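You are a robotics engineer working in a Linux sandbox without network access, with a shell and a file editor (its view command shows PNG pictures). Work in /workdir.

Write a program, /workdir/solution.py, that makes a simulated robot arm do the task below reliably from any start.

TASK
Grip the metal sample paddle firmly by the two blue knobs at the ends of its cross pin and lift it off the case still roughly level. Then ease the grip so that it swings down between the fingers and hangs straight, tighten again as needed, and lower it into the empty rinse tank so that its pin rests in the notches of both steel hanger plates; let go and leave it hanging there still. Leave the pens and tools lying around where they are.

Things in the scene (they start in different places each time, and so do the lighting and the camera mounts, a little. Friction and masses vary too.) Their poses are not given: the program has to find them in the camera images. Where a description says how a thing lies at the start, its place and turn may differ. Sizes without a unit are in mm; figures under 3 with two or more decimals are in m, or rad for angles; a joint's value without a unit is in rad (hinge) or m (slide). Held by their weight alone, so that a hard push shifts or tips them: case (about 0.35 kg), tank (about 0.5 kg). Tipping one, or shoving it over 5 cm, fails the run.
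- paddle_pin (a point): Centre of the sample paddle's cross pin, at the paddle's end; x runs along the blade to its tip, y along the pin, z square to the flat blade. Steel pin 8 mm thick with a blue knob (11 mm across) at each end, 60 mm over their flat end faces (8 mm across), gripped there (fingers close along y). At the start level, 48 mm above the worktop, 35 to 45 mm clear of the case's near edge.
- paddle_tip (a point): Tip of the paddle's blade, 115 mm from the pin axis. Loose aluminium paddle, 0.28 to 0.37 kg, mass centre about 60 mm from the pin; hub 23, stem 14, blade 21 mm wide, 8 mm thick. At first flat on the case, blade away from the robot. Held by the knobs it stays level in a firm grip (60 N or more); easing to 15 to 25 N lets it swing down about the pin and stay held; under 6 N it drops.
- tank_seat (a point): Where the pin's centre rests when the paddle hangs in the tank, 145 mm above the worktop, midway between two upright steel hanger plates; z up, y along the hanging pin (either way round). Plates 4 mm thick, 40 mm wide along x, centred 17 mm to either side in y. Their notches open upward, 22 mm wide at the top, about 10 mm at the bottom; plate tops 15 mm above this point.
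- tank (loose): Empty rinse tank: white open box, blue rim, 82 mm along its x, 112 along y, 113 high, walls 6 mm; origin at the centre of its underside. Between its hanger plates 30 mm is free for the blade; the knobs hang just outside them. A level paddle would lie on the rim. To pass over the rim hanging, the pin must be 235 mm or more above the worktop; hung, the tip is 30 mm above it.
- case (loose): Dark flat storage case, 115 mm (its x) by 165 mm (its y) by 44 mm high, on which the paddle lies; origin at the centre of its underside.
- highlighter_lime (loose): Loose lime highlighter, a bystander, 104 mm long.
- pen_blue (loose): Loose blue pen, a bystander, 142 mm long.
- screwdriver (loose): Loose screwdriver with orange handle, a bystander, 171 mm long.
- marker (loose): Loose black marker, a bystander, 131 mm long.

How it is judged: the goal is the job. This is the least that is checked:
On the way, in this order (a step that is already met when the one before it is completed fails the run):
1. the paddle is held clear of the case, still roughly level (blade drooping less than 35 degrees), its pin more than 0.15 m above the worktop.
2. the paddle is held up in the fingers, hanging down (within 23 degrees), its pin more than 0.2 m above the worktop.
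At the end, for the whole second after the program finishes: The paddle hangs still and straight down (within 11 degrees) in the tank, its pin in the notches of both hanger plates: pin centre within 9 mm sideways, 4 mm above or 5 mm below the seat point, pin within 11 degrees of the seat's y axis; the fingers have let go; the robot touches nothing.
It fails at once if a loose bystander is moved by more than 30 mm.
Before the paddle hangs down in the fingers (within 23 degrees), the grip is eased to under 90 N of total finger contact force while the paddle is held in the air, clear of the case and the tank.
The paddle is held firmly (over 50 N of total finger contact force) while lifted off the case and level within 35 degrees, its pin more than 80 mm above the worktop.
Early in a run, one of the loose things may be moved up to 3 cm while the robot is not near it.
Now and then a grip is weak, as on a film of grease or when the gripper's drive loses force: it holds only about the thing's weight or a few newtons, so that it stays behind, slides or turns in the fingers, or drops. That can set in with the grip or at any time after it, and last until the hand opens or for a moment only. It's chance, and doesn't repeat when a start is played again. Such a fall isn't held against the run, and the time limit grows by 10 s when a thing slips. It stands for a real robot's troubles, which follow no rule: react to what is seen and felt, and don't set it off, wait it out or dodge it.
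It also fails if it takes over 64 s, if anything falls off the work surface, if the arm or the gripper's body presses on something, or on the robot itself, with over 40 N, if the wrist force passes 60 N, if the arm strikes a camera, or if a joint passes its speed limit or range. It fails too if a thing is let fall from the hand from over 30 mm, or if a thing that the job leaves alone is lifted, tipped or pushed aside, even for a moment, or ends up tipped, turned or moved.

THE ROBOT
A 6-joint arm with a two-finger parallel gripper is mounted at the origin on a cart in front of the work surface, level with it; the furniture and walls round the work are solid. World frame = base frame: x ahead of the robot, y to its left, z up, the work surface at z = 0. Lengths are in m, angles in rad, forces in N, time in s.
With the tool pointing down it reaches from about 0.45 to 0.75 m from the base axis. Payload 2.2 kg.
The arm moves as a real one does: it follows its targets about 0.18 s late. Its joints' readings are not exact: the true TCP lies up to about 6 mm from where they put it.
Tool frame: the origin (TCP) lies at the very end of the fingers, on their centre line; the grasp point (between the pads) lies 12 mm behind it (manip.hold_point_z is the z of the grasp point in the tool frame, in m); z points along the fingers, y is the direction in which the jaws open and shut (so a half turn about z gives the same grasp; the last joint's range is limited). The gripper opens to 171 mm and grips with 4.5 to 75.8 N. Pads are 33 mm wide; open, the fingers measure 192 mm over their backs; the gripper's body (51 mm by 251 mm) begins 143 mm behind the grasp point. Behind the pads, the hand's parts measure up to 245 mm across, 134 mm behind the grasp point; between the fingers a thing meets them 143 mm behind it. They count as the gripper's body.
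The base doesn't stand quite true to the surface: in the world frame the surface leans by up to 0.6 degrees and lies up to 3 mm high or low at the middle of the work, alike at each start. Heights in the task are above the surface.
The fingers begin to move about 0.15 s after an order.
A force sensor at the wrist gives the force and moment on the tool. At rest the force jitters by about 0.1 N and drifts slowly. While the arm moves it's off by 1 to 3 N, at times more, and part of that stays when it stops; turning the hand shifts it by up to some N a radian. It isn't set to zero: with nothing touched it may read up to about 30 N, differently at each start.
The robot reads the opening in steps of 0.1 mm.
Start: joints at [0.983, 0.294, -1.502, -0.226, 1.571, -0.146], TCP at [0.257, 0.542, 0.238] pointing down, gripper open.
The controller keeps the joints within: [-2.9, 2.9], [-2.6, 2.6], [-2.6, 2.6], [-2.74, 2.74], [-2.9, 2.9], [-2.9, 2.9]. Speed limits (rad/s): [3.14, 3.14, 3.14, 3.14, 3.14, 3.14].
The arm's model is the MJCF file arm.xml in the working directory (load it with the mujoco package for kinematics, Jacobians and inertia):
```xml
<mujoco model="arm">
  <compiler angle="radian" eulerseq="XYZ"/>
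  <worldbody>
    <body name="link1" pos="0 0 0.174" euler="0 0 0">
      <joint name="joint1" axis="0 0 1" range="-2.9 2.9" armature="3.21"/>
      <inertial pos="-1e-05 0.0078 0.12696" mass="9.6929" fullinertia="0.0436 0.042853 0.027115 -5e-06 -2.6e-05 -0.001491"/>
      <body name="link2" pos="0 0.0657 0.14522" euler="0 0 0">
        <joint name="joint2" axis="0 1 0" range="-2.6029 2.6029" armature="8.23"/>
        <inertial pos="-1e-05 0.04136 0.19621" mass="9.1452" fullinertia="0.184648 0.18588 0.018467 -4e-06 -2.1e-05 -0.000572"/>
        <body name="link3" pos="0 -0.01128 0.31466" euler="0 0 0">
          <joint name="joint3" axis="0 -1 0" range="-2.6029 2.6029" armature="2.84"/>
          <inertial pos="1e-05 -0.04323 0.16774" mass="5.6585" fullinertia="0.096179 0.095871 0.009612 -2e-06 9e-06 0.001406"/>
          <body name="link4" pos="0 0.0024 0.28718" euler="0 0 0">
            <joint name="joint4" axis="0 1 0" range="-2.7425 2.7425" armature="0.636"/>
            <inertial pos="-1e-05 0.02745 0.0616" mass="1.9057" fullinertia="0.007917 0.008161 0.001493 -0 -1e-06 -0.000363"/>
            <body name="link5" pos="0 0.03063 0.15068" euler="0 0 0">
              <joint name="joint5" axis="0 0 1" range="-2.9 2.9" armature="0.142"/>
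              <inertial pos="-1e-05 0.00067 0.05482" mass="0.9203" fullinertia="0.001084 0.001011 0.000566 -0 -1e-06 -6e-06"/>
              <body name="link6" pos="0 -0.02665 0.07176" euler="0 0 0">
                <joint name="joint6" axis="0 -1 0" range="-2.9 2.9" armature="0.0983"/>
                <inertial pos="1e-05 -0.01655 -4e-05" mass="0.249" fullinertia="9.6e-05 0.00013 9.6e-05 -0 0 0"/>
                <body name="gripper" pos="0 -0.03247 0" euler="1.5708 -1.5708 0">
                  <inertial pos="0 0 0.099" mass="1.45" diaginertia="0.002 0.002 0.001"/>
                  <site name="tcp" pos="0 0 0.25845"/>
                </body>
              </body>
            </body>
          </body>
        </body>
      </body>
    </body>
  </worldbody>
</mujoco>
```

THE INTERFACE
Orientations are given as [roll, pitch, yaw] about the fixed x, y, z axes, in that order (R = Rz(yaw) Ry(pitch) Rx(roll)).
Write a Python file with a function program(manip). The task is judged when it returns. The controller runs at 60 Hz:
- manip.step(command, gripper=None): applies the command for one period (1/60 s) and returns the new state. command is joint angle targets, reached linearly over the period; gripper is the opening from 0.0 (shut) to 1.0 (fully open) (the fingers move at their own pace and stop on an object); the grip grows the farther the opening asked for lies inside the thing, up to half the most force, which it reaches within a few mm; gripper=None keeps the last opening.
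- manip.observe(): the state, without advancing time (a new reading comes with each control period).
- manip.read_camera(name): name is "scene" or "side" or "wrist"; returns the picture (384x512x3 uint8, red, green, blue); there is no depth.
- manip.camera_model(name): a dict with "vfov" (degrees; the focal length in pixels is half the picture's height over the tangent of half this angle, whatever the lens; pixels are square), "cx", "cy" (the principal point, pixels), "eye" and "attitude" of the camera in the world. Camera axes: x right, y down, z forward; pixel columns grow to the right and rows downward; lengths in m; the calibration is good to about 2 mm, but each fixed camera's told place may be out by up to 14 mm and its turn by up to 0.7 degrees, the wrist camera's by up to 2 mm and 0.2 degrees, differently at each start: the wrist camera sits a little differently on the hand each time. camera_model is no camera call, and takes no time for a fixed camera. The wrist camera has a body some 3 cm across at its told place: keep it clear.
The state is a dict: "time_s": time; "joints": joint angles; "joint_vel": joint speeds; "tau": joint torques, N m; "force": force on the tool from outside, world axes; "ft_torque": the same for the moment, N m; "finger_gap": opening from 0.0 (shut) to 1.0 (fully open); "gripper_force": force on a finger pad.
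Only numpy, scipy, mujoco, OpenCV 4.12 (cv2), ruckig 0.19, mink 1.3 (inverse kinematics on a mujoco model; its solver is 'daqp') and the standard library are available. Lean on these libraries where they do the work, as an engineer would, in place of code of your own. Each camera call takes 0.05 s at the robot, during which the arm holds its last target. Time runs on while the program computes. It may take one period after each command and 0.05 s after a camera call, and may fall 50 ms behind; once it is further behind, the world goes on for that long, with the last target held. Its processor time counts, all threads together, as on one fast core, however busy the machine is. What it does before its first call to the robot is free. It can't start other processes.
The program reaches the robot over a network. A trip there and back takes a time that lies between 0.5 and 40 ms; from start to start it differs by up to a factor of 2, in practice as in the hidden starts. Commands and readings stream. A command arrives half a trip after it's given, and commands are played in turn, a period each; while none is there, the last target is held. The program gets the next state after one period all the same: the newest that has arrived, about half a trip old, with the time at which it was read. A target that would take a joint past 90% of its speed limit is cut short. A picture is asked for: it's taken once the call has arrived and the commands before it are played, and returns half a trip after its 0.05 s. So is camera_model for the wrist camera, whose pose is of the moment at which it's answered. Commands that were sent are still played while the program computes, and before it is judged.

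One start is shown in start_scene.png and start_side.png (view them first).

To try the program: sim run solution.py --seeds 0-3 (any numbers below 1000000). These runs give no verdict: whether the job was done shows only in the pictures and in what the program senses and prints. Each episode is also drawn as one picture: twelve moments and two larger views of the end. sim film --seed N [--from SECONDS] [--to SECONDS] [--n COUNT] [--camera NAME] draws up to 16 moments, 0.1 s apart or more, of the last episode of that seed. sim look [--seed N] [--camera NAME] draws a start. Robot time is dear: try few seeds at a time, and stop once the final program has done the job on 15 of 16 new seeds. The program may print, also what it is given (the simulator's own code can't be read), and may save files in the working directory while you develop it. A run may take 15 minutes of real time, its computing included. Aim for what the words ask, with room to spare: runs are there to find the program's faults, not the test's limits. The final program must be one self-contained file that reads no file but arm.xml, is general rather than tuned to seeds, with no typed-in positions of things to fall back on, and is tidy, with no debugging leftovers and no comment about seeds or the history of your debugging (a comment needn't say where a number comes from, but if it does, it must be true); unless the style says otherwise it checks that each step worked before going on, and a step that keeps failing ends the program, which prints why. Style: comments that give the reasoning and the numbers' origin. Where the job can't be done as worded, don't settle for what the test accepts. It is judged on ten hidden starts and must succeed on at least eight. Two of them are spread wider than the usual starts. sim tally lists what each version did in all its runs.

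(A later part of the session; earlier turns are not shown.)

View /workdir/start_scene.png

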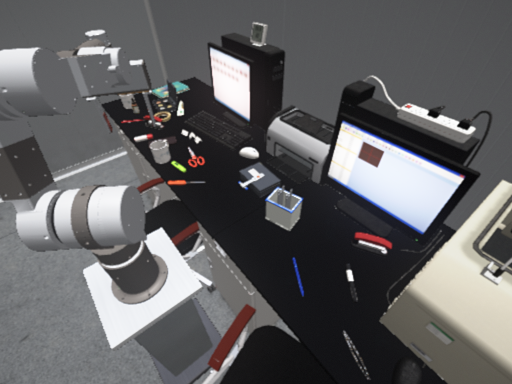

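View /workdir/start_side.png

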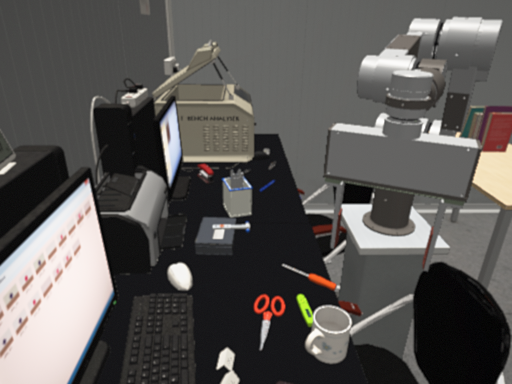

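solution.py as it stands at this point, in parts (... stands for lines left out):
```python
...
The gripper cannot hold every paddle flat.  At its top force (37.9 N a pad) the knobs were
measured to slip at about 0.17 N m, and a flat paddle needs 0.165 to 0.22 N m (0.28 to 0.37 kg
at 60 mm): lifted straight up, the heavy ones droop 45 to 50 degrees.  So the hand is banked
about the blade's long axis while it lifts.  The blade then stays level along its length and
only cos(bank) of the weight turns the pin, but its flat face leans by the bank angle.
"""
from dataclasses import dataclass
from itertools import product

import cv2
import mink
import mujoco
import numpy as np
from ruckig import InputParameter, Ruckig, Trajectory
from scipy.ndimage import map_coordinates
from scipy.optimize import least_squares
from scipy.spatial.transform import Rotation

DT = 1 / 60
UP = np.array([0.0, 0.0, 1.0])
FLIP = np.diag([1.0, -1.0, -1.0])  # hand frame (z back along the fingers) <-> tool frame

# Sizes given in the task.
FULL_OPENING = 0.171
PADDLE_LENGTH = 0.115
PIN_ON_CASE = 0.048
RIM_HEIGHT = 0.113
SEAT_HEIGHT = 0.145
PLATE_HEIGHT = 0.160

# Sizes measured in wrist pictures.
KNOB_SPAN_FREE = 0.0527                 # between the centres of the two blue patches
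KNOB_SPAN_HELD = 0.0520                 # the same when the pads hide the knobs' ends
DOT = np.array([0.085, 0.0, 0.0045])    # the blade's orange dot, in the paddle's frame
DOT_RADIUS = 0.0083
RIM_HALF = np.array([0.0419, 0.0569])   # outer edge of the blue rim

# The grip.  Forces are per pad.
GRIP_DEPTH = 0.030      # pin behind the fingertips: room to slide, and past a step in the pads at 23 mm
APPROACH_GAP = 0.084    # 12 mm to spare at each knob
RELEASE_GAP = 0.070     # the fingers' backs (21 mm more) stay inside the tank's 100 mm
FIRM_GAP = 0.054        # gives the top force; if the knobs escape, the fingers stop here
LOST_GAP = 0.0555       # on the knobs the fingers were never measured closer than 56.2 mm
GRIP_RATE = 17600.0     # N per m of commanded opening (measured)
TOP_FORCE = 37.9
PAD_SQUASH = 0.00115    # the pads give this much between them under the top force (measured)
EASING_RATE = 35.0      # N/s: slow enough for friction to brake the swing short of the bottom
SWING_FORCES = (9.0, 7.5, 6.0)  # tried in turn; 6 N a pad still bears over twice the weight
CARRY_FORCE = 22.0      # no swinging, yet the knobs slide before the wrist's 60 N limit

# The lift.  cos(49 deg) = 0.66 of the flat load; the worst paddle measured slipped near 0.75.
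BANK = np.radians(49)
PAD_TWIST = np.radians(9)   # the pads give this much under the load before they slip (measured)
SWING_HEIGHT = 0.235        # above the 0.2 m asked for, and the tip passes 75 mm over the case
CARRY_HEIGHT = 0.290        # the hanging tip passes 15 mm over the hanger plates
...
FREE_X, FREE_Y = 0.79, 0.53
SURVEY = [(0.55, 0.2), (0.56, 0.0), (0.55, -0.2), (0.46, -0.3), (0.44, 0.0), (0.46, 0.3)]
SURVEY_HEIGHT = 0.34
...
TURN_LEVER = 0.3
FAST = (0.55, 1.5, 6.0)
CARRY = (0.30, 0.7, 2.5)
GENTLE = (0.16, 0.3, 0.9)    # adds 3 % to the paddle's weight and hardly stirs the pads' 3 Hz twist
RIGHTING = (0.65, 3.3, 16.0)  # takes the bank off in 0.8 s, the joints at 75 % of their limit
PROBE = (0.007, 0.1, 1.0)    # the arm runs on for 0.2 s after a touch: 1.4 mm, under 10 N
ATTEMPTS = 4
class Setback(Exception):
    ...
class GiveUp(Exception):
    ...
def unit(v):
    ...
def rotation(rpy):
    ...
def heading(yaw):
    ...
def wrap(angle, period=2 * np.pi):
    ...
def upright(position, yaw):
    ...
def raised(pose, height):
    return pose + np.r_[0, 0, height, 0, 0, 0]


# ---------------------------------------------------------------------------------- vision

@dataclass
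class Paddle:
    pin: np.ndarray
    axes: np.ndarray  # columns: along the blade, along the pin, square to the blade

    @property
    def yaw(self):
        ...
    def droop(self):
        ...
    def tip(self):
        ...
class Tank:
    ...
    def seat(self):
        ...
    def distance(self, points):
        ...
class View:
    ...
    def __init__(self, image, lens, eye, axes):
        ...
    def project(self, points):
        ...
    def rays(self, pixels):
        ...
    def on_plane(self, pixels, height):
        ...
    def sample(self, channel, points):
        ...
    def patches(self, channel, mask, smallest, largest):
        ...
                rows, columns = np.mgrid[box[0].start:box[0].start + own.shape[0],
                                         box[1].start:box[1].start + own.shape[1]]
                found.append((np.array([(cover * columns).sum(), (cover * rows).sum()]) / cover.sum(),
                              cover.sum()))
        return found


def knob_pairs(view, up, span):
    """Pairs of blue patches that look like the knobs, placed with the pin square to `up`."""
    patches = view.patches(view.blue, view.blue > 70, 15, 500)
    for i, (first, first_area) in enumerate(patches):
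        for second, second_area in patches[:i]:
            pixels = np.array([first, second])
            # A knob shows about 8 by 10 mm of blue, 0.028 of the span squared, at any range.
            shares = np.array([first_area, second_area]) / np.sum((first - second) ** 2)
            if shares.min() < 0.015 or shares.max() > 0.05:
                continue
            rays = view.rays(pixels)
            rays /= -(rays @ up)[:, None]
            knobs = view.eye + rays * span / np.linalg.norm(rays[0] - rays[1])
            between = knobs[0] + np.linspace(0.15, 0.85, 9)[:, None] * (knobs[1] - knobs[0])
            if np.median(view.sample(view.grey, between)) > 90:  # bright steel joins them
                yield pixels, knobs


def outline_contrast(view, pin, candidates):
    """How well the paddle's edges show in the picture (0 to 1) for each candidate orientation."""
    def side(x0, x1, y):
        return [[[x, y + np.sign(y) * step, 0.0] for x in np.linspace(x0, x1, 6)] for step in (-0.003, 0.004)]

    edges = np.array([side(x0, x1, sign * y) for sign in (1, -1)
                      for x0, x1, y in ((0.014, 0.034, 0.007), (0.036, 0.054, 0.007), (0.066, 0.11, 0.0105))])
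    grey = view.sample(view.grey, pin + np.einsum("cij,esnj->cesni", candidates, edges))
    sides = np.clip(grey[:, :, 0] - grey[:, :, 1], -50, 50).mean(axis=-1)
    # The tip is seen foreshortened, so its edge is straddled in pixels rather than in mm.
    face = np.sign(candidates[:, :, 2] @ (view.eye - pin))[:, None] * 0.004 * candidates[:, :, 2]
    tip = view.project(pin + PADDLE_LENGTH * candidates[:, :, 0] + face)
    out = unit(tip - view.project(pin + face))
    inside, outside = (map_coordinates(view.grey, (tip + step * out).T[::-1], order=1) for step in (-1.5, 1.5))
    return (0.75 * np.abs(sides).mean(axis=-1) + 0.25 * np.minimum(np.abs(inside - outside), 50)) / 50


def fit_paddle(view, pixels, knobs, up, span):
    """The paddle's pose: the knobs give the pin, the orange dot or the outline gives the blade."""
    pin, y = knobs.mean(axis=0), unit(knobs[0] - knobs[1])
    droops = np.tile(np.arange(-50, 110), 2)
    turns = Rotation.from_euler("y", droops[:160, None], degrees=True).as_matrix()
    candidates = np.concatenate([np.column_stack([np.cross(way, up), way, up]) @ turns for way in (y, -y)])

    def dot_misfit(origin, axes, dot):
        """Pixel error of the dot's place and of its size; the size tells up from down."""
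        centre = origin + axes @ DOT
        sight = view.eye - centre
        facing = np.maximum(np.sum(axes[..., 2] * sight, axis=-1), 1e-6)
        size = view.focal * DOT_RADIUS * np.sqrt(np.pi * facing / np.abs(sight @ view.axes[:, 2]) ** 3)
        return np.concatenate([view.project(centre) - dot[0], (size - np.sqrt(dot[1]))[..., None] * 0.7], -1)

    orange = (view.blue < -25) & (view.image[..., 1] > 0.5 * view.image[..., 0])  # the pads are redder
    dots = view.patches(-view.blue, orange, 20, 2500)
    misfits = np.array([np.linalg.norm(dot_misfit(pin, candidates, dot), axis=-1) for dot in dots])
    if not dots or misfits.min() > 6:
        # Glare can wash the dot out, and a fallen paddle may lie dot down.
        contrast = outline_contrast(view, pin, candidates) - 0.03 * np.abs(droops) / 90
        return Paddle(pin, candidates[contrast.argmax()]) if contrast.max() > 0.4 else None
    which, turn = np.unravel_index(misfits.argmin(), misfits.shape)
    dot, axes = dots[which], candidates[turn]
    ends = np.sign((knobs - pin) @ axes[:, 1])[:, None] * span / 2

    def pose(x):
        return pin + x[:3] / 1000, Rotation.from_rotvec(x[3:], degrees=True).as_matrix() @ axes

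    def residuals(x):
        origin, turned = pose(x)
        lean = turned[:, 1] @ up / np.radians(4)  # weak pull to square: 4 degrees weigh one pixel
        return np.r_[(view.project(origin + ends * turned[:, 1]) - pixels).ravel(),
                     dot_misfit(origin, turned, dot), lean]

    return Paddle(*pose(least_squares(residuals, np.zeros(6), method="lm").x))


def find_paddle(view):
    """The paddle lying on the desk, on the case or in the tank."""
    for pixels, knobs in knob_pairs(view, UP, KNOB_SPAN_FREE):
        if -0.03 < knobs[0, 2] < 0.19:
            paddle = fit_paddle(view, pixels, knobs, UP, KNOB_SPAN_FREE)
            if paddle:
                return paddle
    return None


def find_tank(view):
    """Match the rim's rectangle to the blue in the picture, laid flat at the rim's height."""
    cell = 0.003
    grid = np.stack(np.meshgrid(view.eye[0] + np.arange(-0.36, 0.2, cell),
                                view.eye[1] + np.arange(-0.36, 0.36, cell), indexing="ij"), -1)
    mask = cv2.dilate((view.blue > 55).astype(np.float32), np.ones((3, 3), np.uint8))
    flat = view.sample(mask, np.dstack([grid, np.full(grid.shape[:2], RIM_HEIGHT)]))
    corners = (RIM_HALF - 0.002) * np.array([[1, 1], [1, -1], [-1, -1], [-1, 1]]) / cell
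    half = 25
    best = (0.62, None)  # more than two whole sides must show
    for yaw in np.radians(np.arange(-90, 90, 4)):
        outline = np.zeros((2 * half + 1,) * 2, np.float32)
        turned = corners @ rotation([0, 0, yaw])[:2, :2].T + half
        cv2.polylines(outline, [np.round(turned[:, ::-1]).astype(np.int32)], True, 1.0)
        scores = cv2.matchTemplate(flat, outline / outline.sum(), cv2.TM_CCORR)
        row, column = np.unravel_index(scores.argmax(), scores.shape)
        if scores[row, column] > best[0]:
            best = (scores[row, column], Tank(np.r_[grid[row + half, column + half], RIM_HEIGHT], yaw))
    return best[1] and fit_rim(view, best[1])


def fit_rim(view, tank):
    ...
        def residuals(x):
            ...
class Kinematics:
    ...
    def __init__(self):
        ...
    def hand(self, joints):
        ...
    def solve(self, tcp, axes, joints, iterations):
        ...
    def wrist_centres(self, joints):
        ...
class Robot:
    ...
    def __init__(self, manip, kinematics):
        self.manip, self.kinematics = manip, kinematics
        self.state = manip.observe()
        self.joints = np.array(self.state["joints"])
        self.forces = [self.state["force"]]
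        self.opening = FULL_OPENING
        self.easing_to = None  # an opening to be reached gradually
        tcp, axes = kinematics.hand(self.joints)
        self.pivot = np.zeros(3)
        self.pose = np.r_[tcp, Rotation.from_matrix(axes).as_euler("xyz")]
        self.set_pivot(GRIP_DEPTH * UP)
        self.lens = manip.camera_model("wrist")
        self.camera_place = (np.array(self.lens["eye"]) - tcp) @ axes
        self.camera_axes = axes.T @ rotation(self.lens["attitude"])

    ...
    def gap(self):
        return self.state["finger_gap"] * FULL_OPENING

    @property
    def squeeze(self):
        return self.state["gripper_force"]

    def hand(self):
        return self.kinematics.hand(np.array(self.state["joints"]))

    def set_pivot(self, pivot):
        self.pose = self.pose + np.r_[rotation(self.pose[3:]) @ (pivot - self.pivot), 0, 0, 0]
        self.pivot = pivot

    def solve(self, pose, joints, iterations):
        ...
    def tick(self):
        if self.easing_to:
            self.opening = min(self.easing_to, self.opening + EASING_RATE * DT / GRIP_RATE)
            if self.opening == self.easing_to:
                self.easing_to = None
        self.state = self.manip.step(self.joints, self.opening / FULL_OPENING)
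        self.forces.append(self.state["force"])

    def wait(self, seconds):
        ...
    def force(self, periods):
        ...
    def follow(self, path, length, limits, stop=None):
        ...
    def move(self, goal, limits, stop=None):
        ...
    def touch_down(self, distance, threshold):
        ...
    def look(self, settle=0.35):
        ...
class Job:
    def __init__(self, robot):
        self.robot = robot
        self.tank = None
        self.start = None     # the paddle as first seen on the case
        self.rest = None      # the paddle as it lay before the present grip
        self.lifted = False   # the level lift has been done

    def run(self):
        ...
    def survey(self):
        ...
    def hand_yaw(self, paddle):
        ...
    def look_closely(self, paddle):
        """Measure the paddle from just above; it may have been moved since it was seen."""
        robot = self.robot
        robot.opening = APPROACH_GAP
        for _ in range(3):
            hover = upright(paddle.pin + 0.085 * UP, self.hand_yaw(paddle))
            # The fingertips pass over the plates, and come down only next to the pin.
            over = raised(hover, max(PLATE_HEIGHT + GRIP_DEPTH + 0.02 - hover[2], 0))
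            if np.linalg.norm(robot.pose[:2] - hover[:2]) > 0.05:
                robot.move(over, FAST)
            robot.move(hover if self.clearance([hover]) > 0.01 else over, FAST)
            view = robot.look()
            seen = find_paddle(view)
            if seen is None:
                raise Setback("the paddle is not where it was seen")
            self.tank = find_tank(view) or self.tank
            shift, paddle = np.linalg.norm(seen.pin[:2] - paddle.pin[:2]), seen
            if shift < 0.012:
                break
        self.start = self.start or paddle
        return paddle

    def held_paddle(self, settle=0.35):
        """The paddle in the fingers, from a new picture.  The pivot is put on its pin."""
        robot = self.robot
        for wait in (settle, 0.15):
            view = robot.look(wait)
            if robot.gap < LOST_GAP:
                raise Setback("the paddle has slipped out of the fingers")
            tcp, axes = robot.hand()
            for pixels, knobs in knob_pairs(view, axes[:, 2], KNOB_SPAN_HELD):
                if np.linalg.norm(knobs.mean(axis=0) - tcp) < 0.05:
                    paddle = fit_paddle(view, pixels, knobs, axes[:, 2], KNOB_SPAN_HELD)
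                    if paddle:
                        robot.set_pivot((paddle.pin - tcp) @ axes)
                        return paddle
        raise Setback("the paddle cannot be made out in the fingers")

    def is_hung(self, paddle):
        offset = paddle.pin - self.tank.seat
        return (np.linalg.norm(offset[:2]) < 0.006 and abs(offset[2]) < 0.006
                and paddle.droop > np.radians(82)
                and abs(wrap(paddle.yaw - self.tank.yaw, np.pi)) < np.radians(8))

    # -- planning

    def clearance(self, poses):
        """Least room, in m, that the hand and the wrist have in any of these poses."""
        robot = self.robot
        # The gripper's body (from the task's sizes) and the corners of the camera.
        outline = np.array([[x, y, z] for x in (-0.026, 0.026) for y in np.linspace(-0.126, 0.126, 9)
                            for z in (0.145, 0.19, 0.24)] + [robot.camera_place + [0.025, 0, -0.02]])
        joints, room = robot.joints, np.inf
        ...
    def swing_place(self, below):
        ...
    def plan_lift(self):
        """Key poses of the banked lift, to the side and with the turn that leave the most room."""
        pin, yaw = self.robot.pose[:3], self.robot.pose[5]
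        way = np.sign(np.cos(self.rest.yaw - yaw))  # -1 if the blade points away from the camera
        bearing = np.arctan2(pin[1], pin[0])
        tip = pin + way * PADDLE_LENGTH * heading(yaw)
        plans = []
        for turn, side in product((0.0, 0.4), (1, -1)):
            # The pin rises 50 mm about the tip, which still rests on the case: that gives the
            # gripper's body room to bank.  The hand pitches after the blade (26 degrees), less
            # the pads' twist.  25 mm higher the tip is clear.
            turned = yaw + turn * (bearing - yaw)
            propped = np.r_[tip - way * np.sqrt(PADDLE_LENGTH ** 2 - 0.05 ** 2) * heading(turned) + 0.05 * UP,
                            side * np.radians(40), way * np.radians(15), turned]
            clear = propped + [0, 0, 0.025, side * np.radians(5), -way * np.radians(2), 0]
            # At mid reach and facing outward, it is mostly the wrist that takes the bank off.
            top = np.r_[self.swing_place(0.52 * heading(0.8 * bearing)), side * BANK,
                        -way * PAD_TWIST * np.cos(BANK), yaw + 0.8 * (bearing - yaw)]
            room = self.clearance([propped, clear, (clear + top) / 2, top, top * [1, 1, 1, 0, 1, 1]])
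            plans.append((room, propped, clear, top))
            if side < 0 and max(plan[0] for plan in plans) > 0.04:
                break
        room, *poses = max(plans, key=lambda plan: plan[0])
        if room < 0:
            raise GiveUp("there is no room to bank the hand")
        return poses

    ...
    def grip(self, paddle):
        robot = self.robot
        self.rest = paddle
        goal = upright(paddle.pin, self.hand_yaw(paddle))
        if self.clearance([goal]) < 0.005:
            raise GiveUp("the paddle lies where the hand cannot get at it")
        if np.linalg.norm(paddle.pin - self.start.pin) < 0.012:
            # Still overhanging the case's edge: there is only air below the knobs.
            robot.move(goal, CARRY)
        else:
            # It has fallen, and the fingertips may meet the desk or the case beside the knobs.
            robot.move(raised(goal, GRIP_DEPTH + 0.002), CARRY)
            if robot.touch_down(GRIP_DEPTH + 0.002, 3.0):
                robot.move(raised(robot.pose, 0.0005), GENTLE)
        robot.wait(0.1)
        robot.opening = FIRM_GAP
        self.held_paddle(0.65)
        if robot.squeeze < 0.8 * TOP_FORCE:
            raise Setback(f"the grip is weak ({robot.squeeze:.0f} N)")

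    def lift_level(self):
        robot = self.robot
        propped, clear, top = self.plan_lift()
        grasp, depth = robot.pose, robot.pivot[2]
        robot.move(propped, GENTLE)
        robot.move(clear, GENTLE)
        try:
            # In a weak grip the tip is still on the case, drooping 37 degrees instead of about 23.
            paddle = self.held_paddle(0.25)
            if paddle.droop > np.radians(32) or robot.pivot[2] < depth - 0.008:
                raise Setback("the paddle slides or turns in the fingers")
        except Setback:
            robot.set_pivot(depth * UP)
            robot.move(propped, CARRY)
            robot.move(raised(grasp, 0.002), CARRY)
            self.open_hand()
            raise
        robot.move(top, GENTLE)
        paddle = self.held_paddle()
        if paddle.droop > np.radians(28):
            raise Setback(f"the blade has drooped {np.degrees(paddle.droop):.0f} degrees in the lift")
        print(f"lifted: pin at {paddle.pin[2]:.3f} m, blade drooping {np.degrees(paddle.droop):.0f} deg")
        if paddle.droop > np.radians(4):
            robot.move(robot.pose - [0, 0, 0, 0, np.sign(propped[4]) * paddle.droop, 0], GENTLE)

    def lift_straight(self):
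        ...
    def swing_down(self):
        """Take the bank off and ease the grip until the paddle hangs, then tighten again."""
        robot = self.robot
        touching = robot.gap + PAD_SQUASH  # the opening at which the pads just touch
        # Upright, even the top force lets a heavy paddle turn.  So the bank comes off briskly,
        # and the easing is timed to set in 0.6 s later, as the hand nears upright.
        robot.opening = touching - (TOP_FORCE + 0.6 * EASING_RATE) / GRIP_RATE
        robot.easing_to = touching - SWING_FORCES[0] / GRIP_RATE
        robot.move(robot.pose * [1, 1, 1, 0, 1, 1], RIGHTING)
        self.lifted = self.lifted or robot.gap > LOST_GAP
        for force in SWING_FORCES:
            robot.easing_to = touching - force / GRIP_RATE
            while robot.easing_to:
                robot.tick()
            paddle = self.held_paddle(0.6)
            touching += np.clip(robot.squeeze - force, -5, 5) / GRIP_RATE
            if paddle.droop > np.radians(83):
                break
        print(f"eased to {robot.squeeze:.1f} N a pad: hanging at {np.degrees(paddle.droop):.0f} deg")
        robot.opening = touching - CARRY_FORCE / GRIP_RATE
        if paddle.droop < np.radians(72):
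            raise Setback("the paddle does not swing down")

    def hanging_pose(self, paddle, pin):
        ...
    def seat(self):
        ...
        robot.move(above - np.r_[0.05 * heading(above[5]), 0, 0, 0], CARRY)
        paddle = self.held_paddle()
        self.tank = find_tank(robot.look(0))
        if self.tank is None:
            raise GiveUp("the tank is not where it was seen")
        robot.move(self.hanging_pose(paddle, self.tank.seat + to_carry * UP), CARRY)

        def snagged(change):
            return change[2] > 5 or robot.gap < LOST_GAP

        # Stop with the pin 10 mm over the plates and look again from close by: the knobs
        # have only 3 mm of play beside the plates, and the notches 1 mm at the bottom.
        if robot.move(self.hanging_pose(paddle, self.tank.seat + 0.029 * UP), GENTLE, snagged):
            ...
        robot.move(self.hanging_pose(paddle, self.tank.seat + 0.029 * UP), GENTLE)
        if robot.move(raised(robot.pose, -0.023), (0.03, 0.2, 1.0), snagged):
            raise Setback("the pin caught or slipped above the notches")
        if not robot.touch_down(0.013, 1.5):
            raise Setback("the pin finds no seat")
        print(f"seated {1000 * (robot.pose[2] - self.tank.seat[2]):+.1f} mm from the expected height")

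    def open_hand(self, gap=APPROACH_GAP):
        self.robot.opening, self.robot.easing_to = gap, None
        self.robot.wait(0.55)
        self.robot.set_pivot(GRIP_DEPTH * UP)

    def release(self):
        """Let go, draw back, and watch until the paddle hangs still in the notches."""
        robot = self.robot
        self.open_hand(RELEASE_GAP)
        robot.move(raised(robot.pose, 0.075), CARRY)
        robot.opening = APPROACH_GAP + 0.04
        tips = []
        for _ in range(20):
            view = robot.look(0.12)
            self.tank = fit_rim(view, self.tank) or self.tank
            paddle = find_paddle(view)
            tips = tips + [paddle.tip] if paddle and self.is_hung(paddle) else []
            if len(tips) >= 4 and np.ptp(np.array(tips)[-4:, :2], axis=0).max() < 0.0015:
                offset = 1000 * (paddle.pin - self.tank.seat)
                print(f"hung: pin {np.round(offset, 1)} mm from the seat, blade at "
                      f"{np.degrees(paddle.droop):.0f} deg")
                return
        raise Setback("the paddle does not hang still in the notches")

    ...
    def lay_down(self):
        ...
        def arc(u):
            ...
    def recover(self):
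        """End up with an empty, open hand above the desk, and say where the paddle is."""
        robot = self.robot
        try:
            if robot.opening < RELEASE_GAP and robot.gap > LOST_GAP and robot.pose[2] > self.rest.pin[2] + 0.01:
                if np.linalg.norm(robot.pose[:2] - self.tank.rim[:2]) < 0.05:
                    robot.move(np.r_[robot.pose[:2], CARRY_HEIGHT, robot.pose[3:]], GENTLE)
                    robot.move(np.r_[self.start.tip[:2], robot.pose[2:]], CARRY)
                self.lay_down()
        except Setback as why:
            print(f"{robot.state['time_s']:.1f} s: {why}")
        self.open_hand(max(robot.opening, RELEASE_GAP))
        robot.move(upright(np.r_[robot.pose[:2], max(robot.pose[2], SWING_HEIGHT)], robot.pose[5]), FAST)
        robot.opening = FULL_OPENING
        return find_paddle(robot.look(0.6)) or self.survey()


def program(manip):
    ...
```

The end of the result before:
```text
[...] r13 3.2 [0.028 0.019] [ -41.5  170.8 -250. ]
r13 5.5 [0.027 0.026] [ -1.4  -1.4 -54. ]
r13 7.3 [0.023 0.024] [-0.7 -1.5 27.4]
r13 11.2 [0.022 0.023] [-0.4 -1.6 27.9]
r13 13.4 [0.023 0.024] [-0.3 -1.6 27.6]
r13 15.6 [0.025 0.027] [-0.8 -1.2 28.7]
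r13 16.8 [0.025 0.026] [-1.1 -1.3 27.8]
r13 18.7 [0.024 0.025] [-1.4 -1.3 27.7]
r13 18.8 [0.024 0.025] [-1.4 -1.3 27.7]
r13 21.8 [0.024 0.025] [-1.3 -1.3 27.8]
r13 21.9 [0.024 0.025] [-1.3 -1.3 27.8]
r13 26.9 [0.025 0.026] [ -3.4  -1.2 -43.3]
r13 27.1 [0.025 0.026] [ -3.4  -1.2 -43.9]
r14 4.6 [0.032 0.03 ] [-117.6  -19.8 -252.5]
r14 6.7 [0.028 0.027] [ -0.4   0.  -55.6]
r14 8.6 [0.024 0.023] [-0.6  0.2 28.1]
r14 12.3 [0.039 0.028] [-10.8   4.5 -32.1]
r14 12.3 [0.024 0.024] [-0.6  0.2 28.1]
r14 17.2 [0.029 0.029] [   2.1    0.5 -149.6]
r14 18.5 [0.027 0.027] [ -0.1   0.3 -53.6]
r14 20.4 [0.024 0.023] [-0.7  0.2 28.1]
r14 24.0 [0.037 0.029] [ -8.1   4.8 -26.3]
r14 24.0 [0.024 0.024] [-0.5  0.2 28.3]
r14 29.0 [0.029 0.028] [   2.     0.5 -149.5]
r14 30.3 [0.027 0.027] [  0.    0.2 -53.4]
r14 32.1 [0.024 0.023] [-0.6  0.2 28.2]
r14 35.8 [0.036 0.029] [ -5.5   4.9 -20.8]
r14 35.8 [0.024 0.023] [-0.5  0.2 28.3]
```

```bash
cd /workdir; python - <<'E'
s=open('solution.py').read()
def rep(a,b,n=1):
    global s
    assert s.count(a)>=1,a
    s=s.replace(a,b)
def between(a,b,new):
    global s
    i=s.index(a); j=s.index(b,i); s=s[:i]+new+s[j:]
# --- vision
rep("    axes: np.ndarray  # columns: along the blade, along the pin, square to the blade\n","    axes: np.ndarray  # columns: along the blade, along the pin, square to the blade\n    sharp: bool       # the dot was seen; by its outline alone the droop is only a rough guess\n")
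between("def knob_pairs(","def outline_contrast(",'''def place_knobs(view, pixels, up, span):
    """Where two knobs are, given their distance apart and a pin that is square to `up`."""
    rays = view.rays(pixels)
    rays /= -(rays @ up)[:, None]
    return view.eye + rays * span / np.linalg.norm(rays[0] - rays[1])


def knob_pairs(view, up, span, least, most):
    """Pixels of pairs of blue patches that look like the knobs.

    At any range a knob's patch covers about 0.026 of the span squared; `least` and `most` bound that.
    """
    for first, second in combinations(view.patches(view.blue, view.blue > 70, 15, 500), 2):
        pixels = np.array([first[0], second[0]])
        shares = np.array([first[1], second[1]]) / np.sum((first[0] - second[0]) ** 2)
        if least < shares.min() and shares.max() < most:
            knobs = place_knobs(view, pixels, up, span)
            between = knobs[0] + np.linspace(0.15, 0.85, 9)[:, None] * (knobs[1] - knobs[0])
            if np.median(view.sample(view.grey, between)) > 70:  # bright steel joins them
                yield pixels


''')
rep("from itertools import product","from itertools import combinations, product")
rep("def fit_paddle(view, pixels, knobs, up, span):","def fit_paddle(view, pixels, up, span):")
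rep("    pin, y = knobs.mean(axis=0)","    knobs = place_knobs(view, pixels, up, span)\n    pin, y = knobs.mean(axis=0)")
rep("return Paddle(pin, candidates[contrast.argmax()]) if","return Paddle(pin, candidates[contrast.argmax()], False) if")
rep('method="lm").x))','method="lm").x), True)')
between("def find_paddle(","def find_tank(",'''def find_paddle(view):
    """The paddle lying on the desk or on the case, or hanging in the tank."""
    fits = [fit_paddle(view, pixels, UP, KNOB_SPAN_FREE)
            for pixels in knob_pairs(view, UP, KNOB_SPAN_FREE, 0.017, 0.04)
            if -0.03 < place_knobs(view, pixels, UP, KNOB_SPAN_FREE)[0, 2] < 0.19]
    return max(filter(None, fits), key=lambda paddle: paddle.sharp, default=None)


''')
between("    def held_paddle(","    def is_hung(",'''    def held_paddle(self, settle=0.35):
        """The paddle in the fingers, from a new picture.  The pivot is put on its pin."""
        robot = self.robot
        view = robot.look(settle)
        if not robot.holding:
            raise Setback("the paddle has slipped out of the fingers")
        tcp, axes = robot.hand()
        up = axes[:, 2]
        for pixels in knob_pairs(view, up, KNOB_SPAN_HELD, 0.019, 0.031):
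            x, y, z = ((place_knobs(view, pixels, up, KNOB_SPAN_HELD) - tcp) @ axes).T
            if np.all((np.abs(x) < 0.022) & (np.abs(np.abs(y) - KNOB_SPAN_HELD / 2) < 0.005)
                      & (-0.008 < z) & (z < 0.055)):  # a knob on each pad
                self.knob_pixels = pixels
                break
        else:
            # The rim or the blue pen behind a knob runs together with it.  If there is still
            # blue where both knobs were, they have not moved.
            if self.knob_pixels is None or map_coordinates(view.blue, self.knob_pixels.T[::-1], order=1).min() < 70:
                raise Setback("the knobs cannot be made out in the fingers")
        paddle = fit_paddle(view, self.knob_pixels, up, KNOB_SPAN_HELD)
        if paddle is None:
            raise Setback("the blade cannot be made out")
        robot.set_pivot((paddle.pin - tcp) @ axes)
        return paddle

''')
rep("        self.lifted = False ","        self.knob_pixels = None  # where the wrist camera last saw the knobs in the fingers\n        self.lifted = False ")
rep("        self.rest = paddle\n","        self.rest, self.knob_pixels = paddle, None\n")
# --- grip force loop
rep("        self.easing_to = None  # an opening to be reached gradually\n","        self.wanted_squeeze = None  # if set, the opening is steered to give this pad force\n")
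between("        if self.easing_to:","        self.state = self.manip.step",'''        if self.wanted_squeeze:
            # The pads' stiffness varies from spot to spot, so the force needs feedback.  The
            # fingers answer 0.25 s late; twice that as the time constant hardly overshoots.
            rate = np.clip((self.squeeze - self.wanted_squeeze) / 0.5, -EASING_RATE, EASING_RATE)
            self.opening = max(FIRM_GAP, self.opening + rate * DT / GRIP_RATE)
''')
rep("self.robot.opening, self.robot.easing_to = gap, None","self.robot.opening, self.robot.wanted_squeeze = gap, None")
rep('''    def hand(self):
        return self.kinematics''','''    @property
    def holding(self):
        return LOST_GAP < self.gap < 0.063 and self.squeeze > 0.3

    def hand(self):
        return self.kinematics''')
between("        touching = robot.gap + PAD_SQUASH","        if paddle.droop < np.radians(72)",'''        # Upright, even the top force lets a heavy paddle turn.  So the bank comes off briskly,
        # and the easing is timed to set in 0.6 s later, as the hand nears upright.
        robot.opening = robot.gap - FULL_FORCE_TRAVEL - 0.6 * EASING_RATE / GRIP_RATE
        robot.wanted_squeeze = SWING_FORCES[0]
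        robot.move(robot.pose * [1, 1, 1, 0, 1, 1], RIGHTING)
        self.lifted = self.lifted or robot.holding
        for force in SWING_FORCES:
            robot.wanted_squeeze = force
            for _ in range(round(3 / DT)):
                if robot.squeeze < force + 1:
                    break
                robot.tick()
            paddle = self.held_paddle(0.3)
            if paddle.droop > np.radians(83):
                break
        print(f"eased to {robot.squeeze:.1f} N a pad: hanging at {np.degrees(paddle.droop):.0f} deg")
        robot.wanted_squeeze = CARRY_FORCE
''')
between("PAD_SQUASH =","EASING_RATE","FULL_FORCE_TRAVEL = 0.0011  # asked this far inside the gap, the fingers give it (measured)\n")
rep("SWING_FORCES = (9.0, 7.5, 6.0)","SWING_FORCES = (9.0, 6.0)")
# --- lift
between("            propped = np.r_[tip - way","            # At mid reach",'''            propped, clear = (np.r_[tip - way * np.sqrt(PADDLE_LENGTH ** 2 - rise ** 2) * heading(turned) + rise * UP,
                                    side * np.radians(bank), way * np.radians(pitch), turned]
                              for rise, bank, pitch in ((0.05, 40, 15), (0.075, 45, 13)))
''')
rep("grasp, depth = robot.pose, robot.pivot[2]","grasp, pivot = robot.pose, robot.pivot")
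rep("robot.pivot[2] < depth - 0.008","np.linalg.norm(robot.pivot - pivot) > 0.008")
rep("robot.set_pivot(depth * UP)","robot.set_pivot(pivot)")
rep("about 23.","about 20.")
# --- seating
between("        def snagged(change):","    def open_hand(",'''        def felt(change):
            return change[2] > 2.5 or not robot.holding

        # Stop with the pin 10 mm over the plates and look again from close by: the knobs
        # have only 3 mm of play beside the plates, and the notches 1 mm at the bottom.
        for _ in range(2):
            robot.move(self.hanging_pose(paddle, self.tank.seat + 0.029 * UP), GENTLE,
                       lambda change: change[2] > 5 or not robot.holding)
            paddle = self.held_paddle()
            self.tank = fit_rim(robot.look(0), self.tank) or self.tank
            if paddle.pin[2] - self.tank.seat[2] > 0.04:
                raise Setback("the blade caught on its way into the tank")
            robot.move(self.hanging_pose(paddle, np.r_[self.tank.seat[:2], robot.pose[2]]), GENTLE)
            if not robot.move(np.r_[robot.pose[:2], self.tank.seat[2] + 0.005, robot.pose[3:]], LOWERING, felt):
                robot.touch_down(0.011, 1.5)
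            paddle = self.held_paddle(0.1)
            short = paddle.pin[2] - self.tank.seat[2]
            if short < 0.006:
                print(f"seated {1000 * short:+.1f} mm from the expected height")
                return
        raise Setback("the pin does not go down into the notches")

''')
rep("PROBE = (","LOWERING = (0.03, 0.2, 1.0)\nPROBE = (")
rep("if robot.opening < RELEASE_GAP and robot.gap > LOST_GAP and robot.pose","if robot.holding and robot.pose")
open('solution.py','w').write(s)
E
sim run dev/wrap.py --seeds 1; sim run dev/wrap.py --seeds 3-4
```

```text
seed 1: ran (30.38 s)
  peaks (forces smoothed over 0.04 s; joint_speed as a share of its limit): {'wrist_N': 4.99, 'joint_speed': 0.61}
  printed:
    4.6 survey done [ 430.3 -219.6   51.2] [ -5.1 -47. ] tank [627.8 147.7 113.2] -3.9
    6.7 look_closely done [ 429.6 -220.1   48.4] [-5.2  2.6] tank [627.8 147.7 113.2] -3.9
      8.6 held z 0.049 droop 0.6 lean 0.2 pivot [ 0.2  0.4 30. ] gap 57.9 F 37.9 rpy [ 0.   0.  -5.2]
    8.6 grip done
      12.3 held z 0.123 droop 18.4 lean -44.0 pivot [-0.2  0.3 29. ] gap 57.9 F 37.9 rpy [-45.   13.   -5.2]
      14.4 held z 0.235 droop -0.5 lean -49.3 pivot [-0.2  0.3 28.7] gap 57.9 F 37.9 rpy [-49.   -5.9 -22.7]
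    lifted: pin at 0.235 m, blade drooping -0 deg
    14.4 lift_level done
      16.7 held z 0.235 droop 83.9 lean 0.8 pivot [-1.2  0.5 28.9] gap 58.7 F 9.0 rpy [  0.   -5.9 -22.7]
    eased to 9.0 N a pad: hanging at 84 deg
    16.7 swing_down done
      17.9 held z 0.285 droop 86.6 lean -0.1 pivot [-1.6  0.7 25.1] gap 57.9 F 6.2 rpy [  0.   -5.9 -22.7]
      20.3 held z 0.289 droop 89.7 lean 0.0 pivot [-2.2  0.5 23.6] gap 57.0 F 22.0 rpy [ -0.7  -2.5 -18.5]
      23.4 held z 0.173 droop 89.8 lean -0.1 pivot [-2.2  0.5 23.7] gap 57.0 F 22.0 rpy [ -0.7  -2.9 -19.3]
      26.7 held z 0.146 droop 89.3 lean 0.0 pivot [-2.2  0.5 23.8] gap 57.0 F 21.8 rpy [ -0.7  -2.7 -18.8]
    seated +1.9 mm from the expected height
    26.7 seat done
    hung: pin [-0.4  0.2 -0.2] mm from the seat, blade at 90 deg
    29.1 release done
    /workdir/data/r15_123.pkl
seed 1 drawn, picture: /workdir/pics/film_24_1.png
1 run
seed 3: ran (29.25 s)
  peaks (forces smoothed over 0.04 s; joint_speed as a share of its limit): {'wrist_N': 7.51, 'joint_speed': 0.56}
  printed:
    3.2 survey done [ 475.2 -124.2   47. ] [-2.6  2.1] tank [498.7 235.6 114.6] -15.4
    5.4 look_closely done [ 476.6 -123.6   49.4] [-2.5  2.8] tank [498.7 235.6 114.6] -15.4
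      7.3 held z 0.050 droop 1.2 lean 0.5 pivot [ 0.1 -1.  30. ] gap 57.9 F 37.9 rpy [ 0.   0.  -2.5]
    7.3 grip done
      11.0 held z 0.123 droop 17.6 lean 43.6 pivot [-0.4 -0.9 28.5] gap 57.9 F 37.9 rpy [45.  13.  -2.5]
      13.0 held z 0.235 droop -1.5 lean 48.4 pivot [-0.4 -0.9 28.2] gap 57.9 F 37.9 rpy [ 49.   -5.9 -12.2]
    lifted: pin at 0.235 m, blade drooping -1 deg
    13.0 lift_level done
      15.3 held z 0.235 droop 83.6 lean 0.3 pivot [-1.3 -0.9 28.6] gap 58.8 F 8.8 rpy [  0.   -5.9 -12.2]
    eased to 8.8 N a pad: hanging at 84 deg
    15.3 swing_down done
      16.5 held z 0.289 droop 84.7 lean 0.2 pivot [-1.4 -0.9 28. ] gap 58.4 F 22.1 rpy [  0.   -5.9 -12.2]
      18.9 held z 0.291 droop 88.7 lean 0.0 pivot [-1.8 -1.1 27.7] gap 58.4 F 22.0 rpy [ -0.1  -0.5 -14.6]
      22.0 held z 0.173 droop 89.2 lean -0.2 pivot [-1.7 -1.1 27.7] gap 58.4 F 22.0 rpy [ -0.3   2.1 -14.8]
      25.5 held z 0.145 droop 89.2 lean 0.1 pivot [-1.8 -1.1 27.8] gap 58.4 F 22.0 rpy [ -0.2   1.3 -14.7]
    seated +0.6 mm from the expected height
    25.5 seat done
    hung: pin [0.4 0.2 0.9] mm from the seat, blade at 90 deg
    27.9 release done
    /workdir/data/r17_411.pkl
seed 4: ran (29.91 s)
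  peaks (forces smoothed over 0.04 s; joint_speed as a share of its limit): {'wrist_N': 6.27, 'joint_speed': 0.61}
  printed:
    3.2 survey done [414.4 215.4  44.5] [-16.3   1.2] tank [ 511.1 -159.7  114.5] -14.7
    5.6 look_closely done [414.9 214.5  45.7] [-16.3   1.7] tank [ 511.1 -159.7  114.5] -14.7
      7.5 held z 0.046 droop 1.2 lean 0.1 pivot [ 0.4 -1.  30.1] gap 57.9 F 37.9 rpy [  0.    0.  -16.3]
    7.5 grip done
      11.1 held z 0.120 droop 19.2 lean -43.9 pivot [-0.  -1.1 29.3] gap 57.9 F 37.9 rpy [-45.   13.  -16.3]
      13.8 held z 0.235 droop 0.2 lean -49.4 pivot [-0.  -1.2 28.7] gap 57.9 F 37.9 rpy [-49.   -5.9  18.5]
    lifted: pin at 0.235 m, blade drooping 0 deg
    13.8 lift_level done
      15.9 held z 0.235 droop 87.1 lean -0.4 pivot [-1.  -1.  28.7] gap 58.7 F 8.9 rpy [ 0.  -5.9 18.5]
    eased to 8.9 N a pad: hanging at 87 deg
    15.9 swing_down done
      17.1 held z 0.289 droop 86.5 lean -0.4 pivot [-1.2 -1.  28.1] gap 58.2 F 22.0 rpy [ 0.  -5.9 18.5]
      19.4 held z 0.291 droop 88.9 lean 0.0 pivot [-1.4 -1.1 27.9] gap 58.2 F 22.0 rpy [  0.2  -2.3 -18.2]
      22.6 held z 0.173 droop 89.2 lean -0.1 pivot [-1.2 -1.  28.1] gap 58.2 F 22.0 rpy [  0.1  -0.1 -18.4]
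      26.1 held z 0.144 droop 89.2 lean 0.1 pivot [-1.4 -1.  28.2] gap 58.2 F 21.5 rpy [  0.2  -0.8 -18.2]
    seated +0.1 mm from the expected height
    26.1 seat done
    hung: pin [-0.1  0.1 -0.2] mm from the seat, blade at 90 deg
    28.6 release done
    /workdir/data/r16_911.pkl
seed 3 drawn, picture: /workdir/pics/film_26_3.png
seed 4 drawn, picture: /workdir/pics/film_26_4.png
2 run
```

```bash
cd /workdir; python - <<'E'
import pickle,numpy as np
np.set_printoptions(precision=1,suppress=True)
ims,log=pickle.load(open('data/r15_123.pkl','rb'))
for c,g,s in log[::3]:
    if 16.2<s['time_s']<19.4: print('%.2f cmd %.2f gap %.2f F %.1f'%(s['time_s'],g*171,s['finger_gap']*171,s['gripper_force']),s['force'])
E
```

View /workdir/pics/film_26_4.png

```text
16.23 cmd 58.48 gap 58.71 F 10.4 [ 0.3 -7.5 -6.9]
16.28 cmd 58.49 gap 58.71 F 10.0 [ 0.3 -7.6 -7.1]
16.33 cmd 58.49 gap 58.71 F 9.7 [ 0.4 -7.4 -6.8]
16.38 cmd 58.49 gap 58.71 F 9.5 [ 0.5 -7.5 -6.9]
16.43 cmd 58.50 gap 58.71 F 9.3 [ 0.5 -7.5 -6.8]
16.48 cmd 58.50 gap 58.71 F 9.2 [ 0.5 -7.8 -6.6]
16.53 cmd 58.50 gap 58.71 F 9.1 [ 0.5 -7.3 -7. ]
16.58 cmd 58.50 gap 58.71 F 9.0 [ 0.4 -7.5 -7. ]
16.71 cmd 58.45 gap 58.71 F 9.0 [ 0.5 -7.4 -7. ]
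16.76 cmd 58.38 gap 58.71 F 9.0 [ 0.5 -7.6 -6.9]
16.81 cmd 58.30 gap 58.71 F 9.0 [ 0.5 -7.3 -6.7]
16.86 cmd 58.23 gap 58.71 F 9.1 [ 0.6 -7.5 -6.9]
16.91 cmd 58.16 gap 58.71 F 10.1 [ 0.6 -7.7 -6.9]
16.96 cmd 58.09 gap 58.59 F 11.4 [ 1.  -7.6 -7.1]
17.01 cmd 58.03 gap 58.59 F 12.7 [ 0.6 -7.7 -8.1]
17.06 cmd 57.98 gap 58.59 F 14.1 [ 0.3 -7.5 -8.4]
17.11 cmd 57.94 gap 58.47 F 15.4 [ 0.5 -7.3 -8. ]
17.16 cmd 57.91 gap 58.47 F 16.6 [ 1.1 -6.6 -7.6]
17.21 cmd 57.88 gap 58.47 F 17.6 [ 0.3 -6.7 -8.1]
17.26 cmd 57.85 gap 58.36 F 18.5 [ 0.3 -8.4 -7.9]
17.31 cmd 57.84 gap 58.36 F 19.3 [ 1.4 -7.8 -8.1]
17.36 cmd 57.82 gap 58.36 F 19.9 [ 0.8 -8.4 -8. ]
17.41 cmd 57.81 gap 58.36 F 20.4 [ 0.2 -8.1 -7.2]
17.46 cmd 57.80 gap 58.36 F 20.8 [ 1.  -7.6 -5.8]
17.51 cmd 57.80 gap 58.36 F 21.1 [ 1.  -7.6 -6.8]
17.56 cmd 57.79 gap 58.36 F 21.4 [ 0.9 -7.  -6.3]
17.61 cmd 57.79 gap 58.36 F 21.6 [ 0.2 -7.2 -6. ]
17.66 cmd 57.79 gap 58.36 F 21.7 [ 0.4 -7.4 -6.9]
17.71 cmd 57.79 gap 58.24 F 20.1 [ 0.6 -7.  -6.5]
17.76 cmd 57.72 gap 58.01 F 5.7 [ 0.9 -7.3 -7.3]
17.88 cmd 57.63 gap 57.89 F 6.2 [ 0.9 -7.2 -6.5]
17.93 cmd 57.54 gap 57.89 F 6.6 [ 0.5 -6.7 -7. ]
17.98 cmd 57.45 gap 57.89 F 7.0 [ 0.4 -7.3 -7.1]
18.03 cmd 57.37 gap 57.89 F 7.3 [ 0.6 -7.3 -6.9]
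18.08 cmd 57.29 gap 57.77 F 7.9 [ 1.  -7.5 -7. ]
18.13 cmd 57.21 gap 57.77 F 8.8 [ 0.6 -7.9 -6.9]
18.18 cmd 57.13 gap 57.66 F 9.6 [ 0.8 -8.1 -6.5]
18.23 cmd 57.06 gap 57.66 F 10.6 [ 0.4 -8.2 -6.6]
18.28 cmd 57.00 gap 57.54 F 11.5 [ 0.4 -8.1 -6.5]
18.33 cmd 56.94 gap 57.54 F 12.5 [ 1.3 -8.5 -7.1]
18.38 cmd 56.89 gap 57.42 F 13.3 [ 0.4 -8.8 -6.5]
18.43 cmd 56.84 gap 57.42 F 14.2 [ 0.5 -8.9 -6.6]
18.48 cmd 56.80 gap 57.31 F 15.0 [-0.5 -8.6 -6.2]
18.53 cmd 56.76 gap 57.31 F 15.7 [-0.4 -8.9 -5.3]
18.58 cmd 56.73 gap 57.31 F 16.4 [-0.6 -8.  -7.3]
18.63 cmd 56.70 gap 57.19 F 17.0 [ 0.6 -8.3 -6.8]
18.68 cmd 56.67 gap 57.19 F 17.6 [ 0.7 -9.4 -5.9]
18.73 cmd 56.65 gap 57.19 F 18.1 [-0.4 -9.2 -5.9]
18.78 cmd 56.62 gap 57.19 F 18.5 [-1.3 -6.2 -5.5]
18.83 cmd 56.61 gap 57.19 F 19.0 [ 0.1 -6.9 -6.2]
18.88 cmd 56.59 gap 57.07 F 19.3 [ 0.4 -8.  -5.3]
18.93 cmd 56.57 gap 57.07 F 19.6 [ 1.2 -8.3 -6.1]
18.98 cmd 56.56 gap 57.07 F 19.9 [-0.7 -6.4 -7. ]
19.03 cmd 56.55 gap 57.07 F 20.2 [-0.2 -7.2 -6.2]
19.08 cmd 56.54 gap 57.07 F 20.4 [ 1.2 -8.4 -7.6]
19.13 cmd 56.53 gap 57.07 F 20.6 [ 0.1 -9.4 -7.7]
19.18 cmd 56.52 gap 57.07 F 20.8 [-1.1 -8.5 -7.4]
19.23 cmd 56.52 gap 57.07 F 21.0 [ 2.2 -8.6 -6.9]
19.28 cmd 56.51 gap 57.07 F 21.1 [ 1.9 -7.5 -7.7]
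19.33 cmd 56.51 gap 57.07 F 21.2 [ 0.5 -8.1 -6.5]
19.38 cmd 56.50 gap 57.07 F 21.3 [ 1.7 -7.5 -6.7]
```

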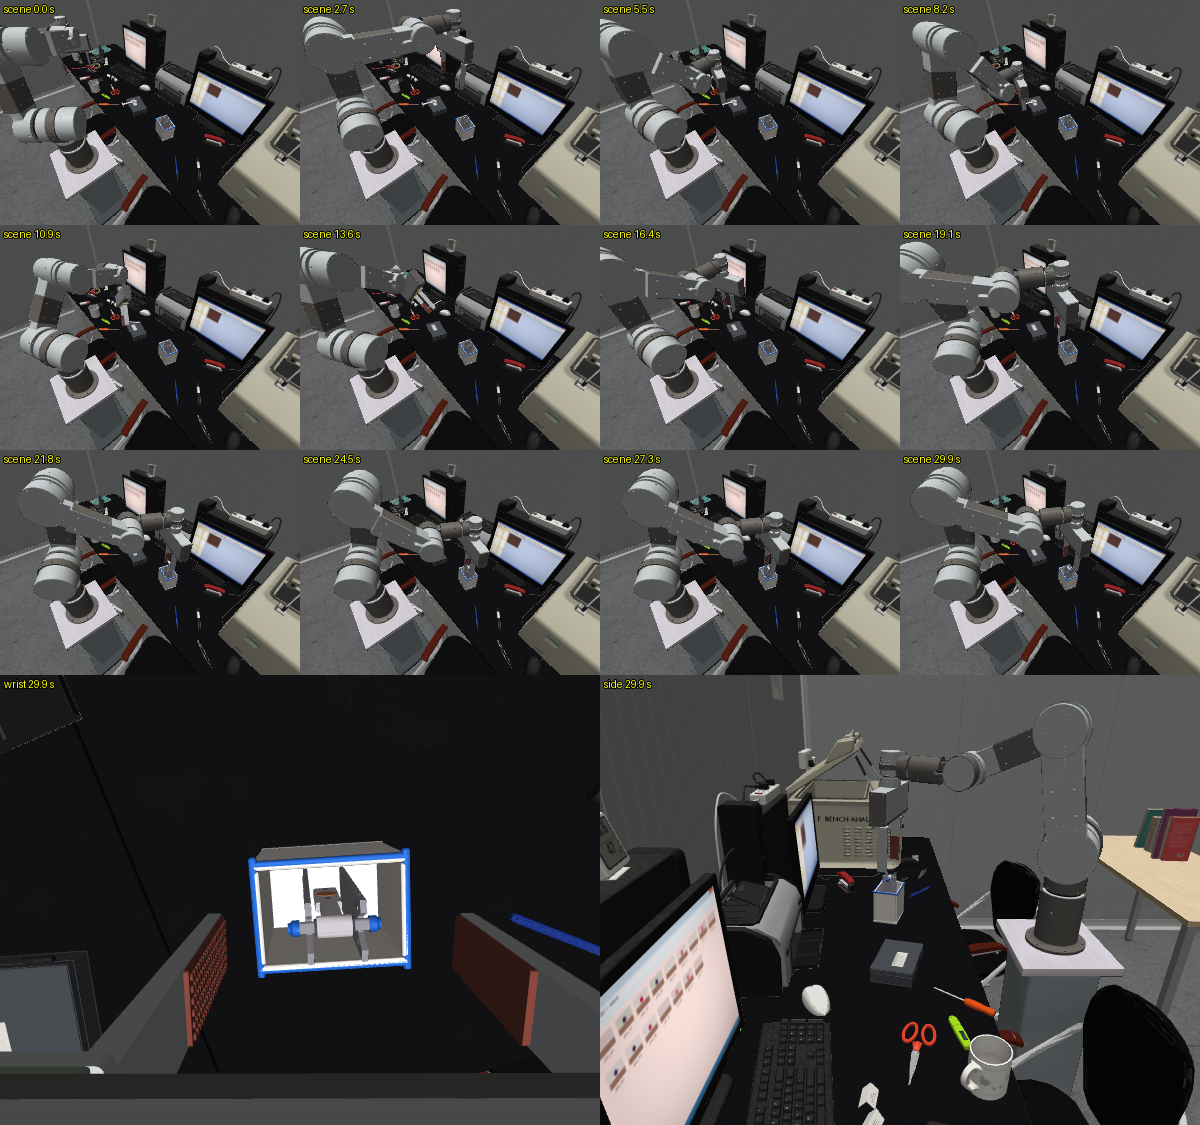

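```bash
cd /workdir; python - <<'E'
s=open('solution.py').read()
def rep(a,b):
    global s
    assert s.count(a)>=1,a
    s=s.replace(a,b)
rep("GRIP_DEPTH = 0.030      # pin behind the fingertips: room to slide, and past a step in the pads at 23 mm","GRIP_DEPTH = 0.015      # pin behind the fingertips: room to slide, yet short of the pads' step at 21 mm")
rep("KNOB_SPAN_FREE = 0.0527                 # between the centres of the two blue patches\nKNOB_SPAN_HELD = 0.0520                 # the same when the pads hide the knobs' ends\n","KNOB_SPAN = 0.0527                      # between the centres of the two blue patches\n")
rep("KNOB_SPAN_FREE","KNOB_SPAN")
rep("        up = axes[:, 2]\n        for pixels","        up = axes[:, 2]\n        span = KNOB_SPAN - (PIN_LENGTH - robot.gap) / 2  # the knobs' ends sink into the pads\n        for pixels")
rep("KNOB_SPAN_HELD","span")
rep("PADDLE_LENGTH = 0.115\nPIN_ON_CASE = 0.048\n","PADDLE_LENGTH = 0.115\nPIN_LENGTH = 0.060\n")
rep("paddle.pin + 0.085 * UP","paddle.pin + 0.07 * UP")
rep("raised(robot.pose, 0.075)","raised(robot.pose, 0.06)")
rep("LOST_GAP < self.gap < 0.063","LOST_GAP < self.gap < PIN_LENGTH + 0.003")
open('solution.py','w').write(s)
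E
echo "dict(phase='lift_level',delay=4.4,dur=0.9,gap=0.0597)" > dev/cfg.txt; sim run dev/wrap.py --seeds 0
echo "dict(phase='seat',delay=0.3,dur=0.6,gap=0.063)" > dev/cfg.txt; sim run dev/wrap.py --seeds 2
```

```text
seed 0: ran (45.3 s, 0.08 s of it while the program computed)
  peaks (forces smoothed over 0.04 s; joint_speed as a share of its limit): {'wrist_N': 7.66, 'joint_speed': 0.59}
  printed:
    3.2 survey done [465.4 205.   45.7] [-31.5   3.2] tank [497.2 -82.3 114.5] 10.8
    5.5 look_closely done [465.9 204.3  48. ] [-31.3   3.3] tank [497.2 -82.3 114.5] 10.8
      7.4 held z 0.048 droop 1.3 lean 0.3 pivot [ 0.5 -1.3 14.9] gap 58.8 F 37.9 rpy [  0.    0.  -31.3]
    7.4 grip done
      11.2 held z 0.123 droop 18.5 lean -43.6 pivot [ 0.4 -1.3 14.6] gap 58.8 F 37.9 rpy [-45.   13.   -9.4]
    13.5 s: the paddle has slipped out of the fingers
    15.8 recover done [411.2 170.2  47.5] [-38.8   2.1] tank [497.2 -82.3 114.5] 10.8
    18.2 look_closely done [410.8 170.1  47.7] [-38.8   2.1] tank [497.2 -82.3 114.5] 10.8
      22.9 held z 0.048 droop 1.1 lean 0.4 pivot [ 0.5 -1.3 15.3] gap 58.8 F 37.9 rpy [  0.    0.  -38.8]
    22.9 grip done
      26.6 held z 0.123 droop 18.6 lean -43.5 pivot [ 0.5 -1.3 14.9] gap 58.8 F 37.9 rpy [-45.   13.  -38.8]
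      29.6 held z 0.235 droop -0.4 lean -49.0 pivot [ 0.5 -1.4 14.7] gap 58.8 F 37.9 rpy [-49.   -5.9  10.1]
    lifted: pin at 0.235 m, blade drooping -0 deg
    29.6 lift_level done
      31.7 held z 0.233 droop 84.1 lean 0.1 pivot [-0.9 -1.4 13. ] gap 59.5 F 8.9 rpy [ 0.  -5.9 10.1]
    eased to 8.9 N a pad: hanging at 84 deg
    31.7 swing_down done
      32.9 held z 0.289 droop 84.0 lean 0.1 pivot [-0.8 -1.4 13.1] gap 59.2 F 22.1 rpy [ 0.  -5.9 10.1]
      34.9 held z 0.291 droop 88.9 lean 0.0 pivot [-1.  -1.5 12.9] gap 59.2 F 22.0 rpy [-0.3  0.1  8.2]
      38.0 held z 0.175 droop 89.3 lean 0.1 pivot [-0.9 -1.4 13. ] gap 59.2 F 22.0 rpy [-0.4  2.4  8.2]
      41.6 held z 0.146 droop 89.2 lean 0.0 pivot [-0.9 -1.4 13.3] gap 59.2 F 22.0 rpy [-0.4  1.6  8.2]
    seated -0.1 mm from the expected height
    41.6 seat done
    hung: pin [ 0.3  0.2 -0. ] mm from the seat, blade at 90 deg
    43.9 release done
    /workdir/data/r18_454.pkl
seed 0 drawn, picture: /workdir/pics/film_27_0.png
1 run
seed 2: ran (21.81 s)
  peaks (forces smoothed over 0.04 s; joint_speed as a share of its limit): {'wrist_N': 5.15, 'joint_speed': 0.56}
  printed:
    3.2 survey done [513.8 177.2  44.5] [-35.9   3. ] tank [ 551.8 -125.4  114.5] -20.3
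    5.5 look_closely done [513.3 175.3  47.7] [-36.2   3. ] tank [ 551.8 -125.4  114.5] -20.3
      7.3 held z 0.048 droop 1.5 lean 0.4 pivot [ 0.4 -1.3 15. ] gap 58.8 F 37.9 rpy [  0.    0.  -36.2]
    7.3 grip done
      11.0 held z 0.122 droop 17.5 lean 43.8 pivot [ 0.2 -1.3 13.8] gap 58.8 F 37.9 rpy [ 45.   13.  -36.2]
      13.9 held z 0.235 droop -1.2 lean 48.1 pivot [ 0.4 -1.3 13.4] gap 58.8 F 37.9 rpy [49.  -5.9  7.8]
    lifted: pin at 0.235 m, blade drooping -1 deg
    13.9 lift_level done
      16.0 held z 0.234 droop 83.7 lean -0.3 pivot [-1.  -1.5 12.3] gap 59.5 F 8.8 rpy [ 0.  -5.9  7.8]
    eased to 8.8 N a pad: hanging at 84 deg
    16.0 swing_down done
    17.2 s: the paddle has slipped out of the fingers
    19.0 recover done [383.5 123.6   6.7] [8.9 2.9] tank [ 551.8 -125.4  114.5] -20.3
    20.5 look_closely done [384.4 123.5   9.2] [8.6 8.8] tank [ 551.8 -125.4  114.5] -20.3
    stopped: the paddle lies where the hand cannot get at it
    /workdir/data/r19_45.pkl
seed 2 drawn, picture: /workdir/pics/film_28_2.png
1 run
```

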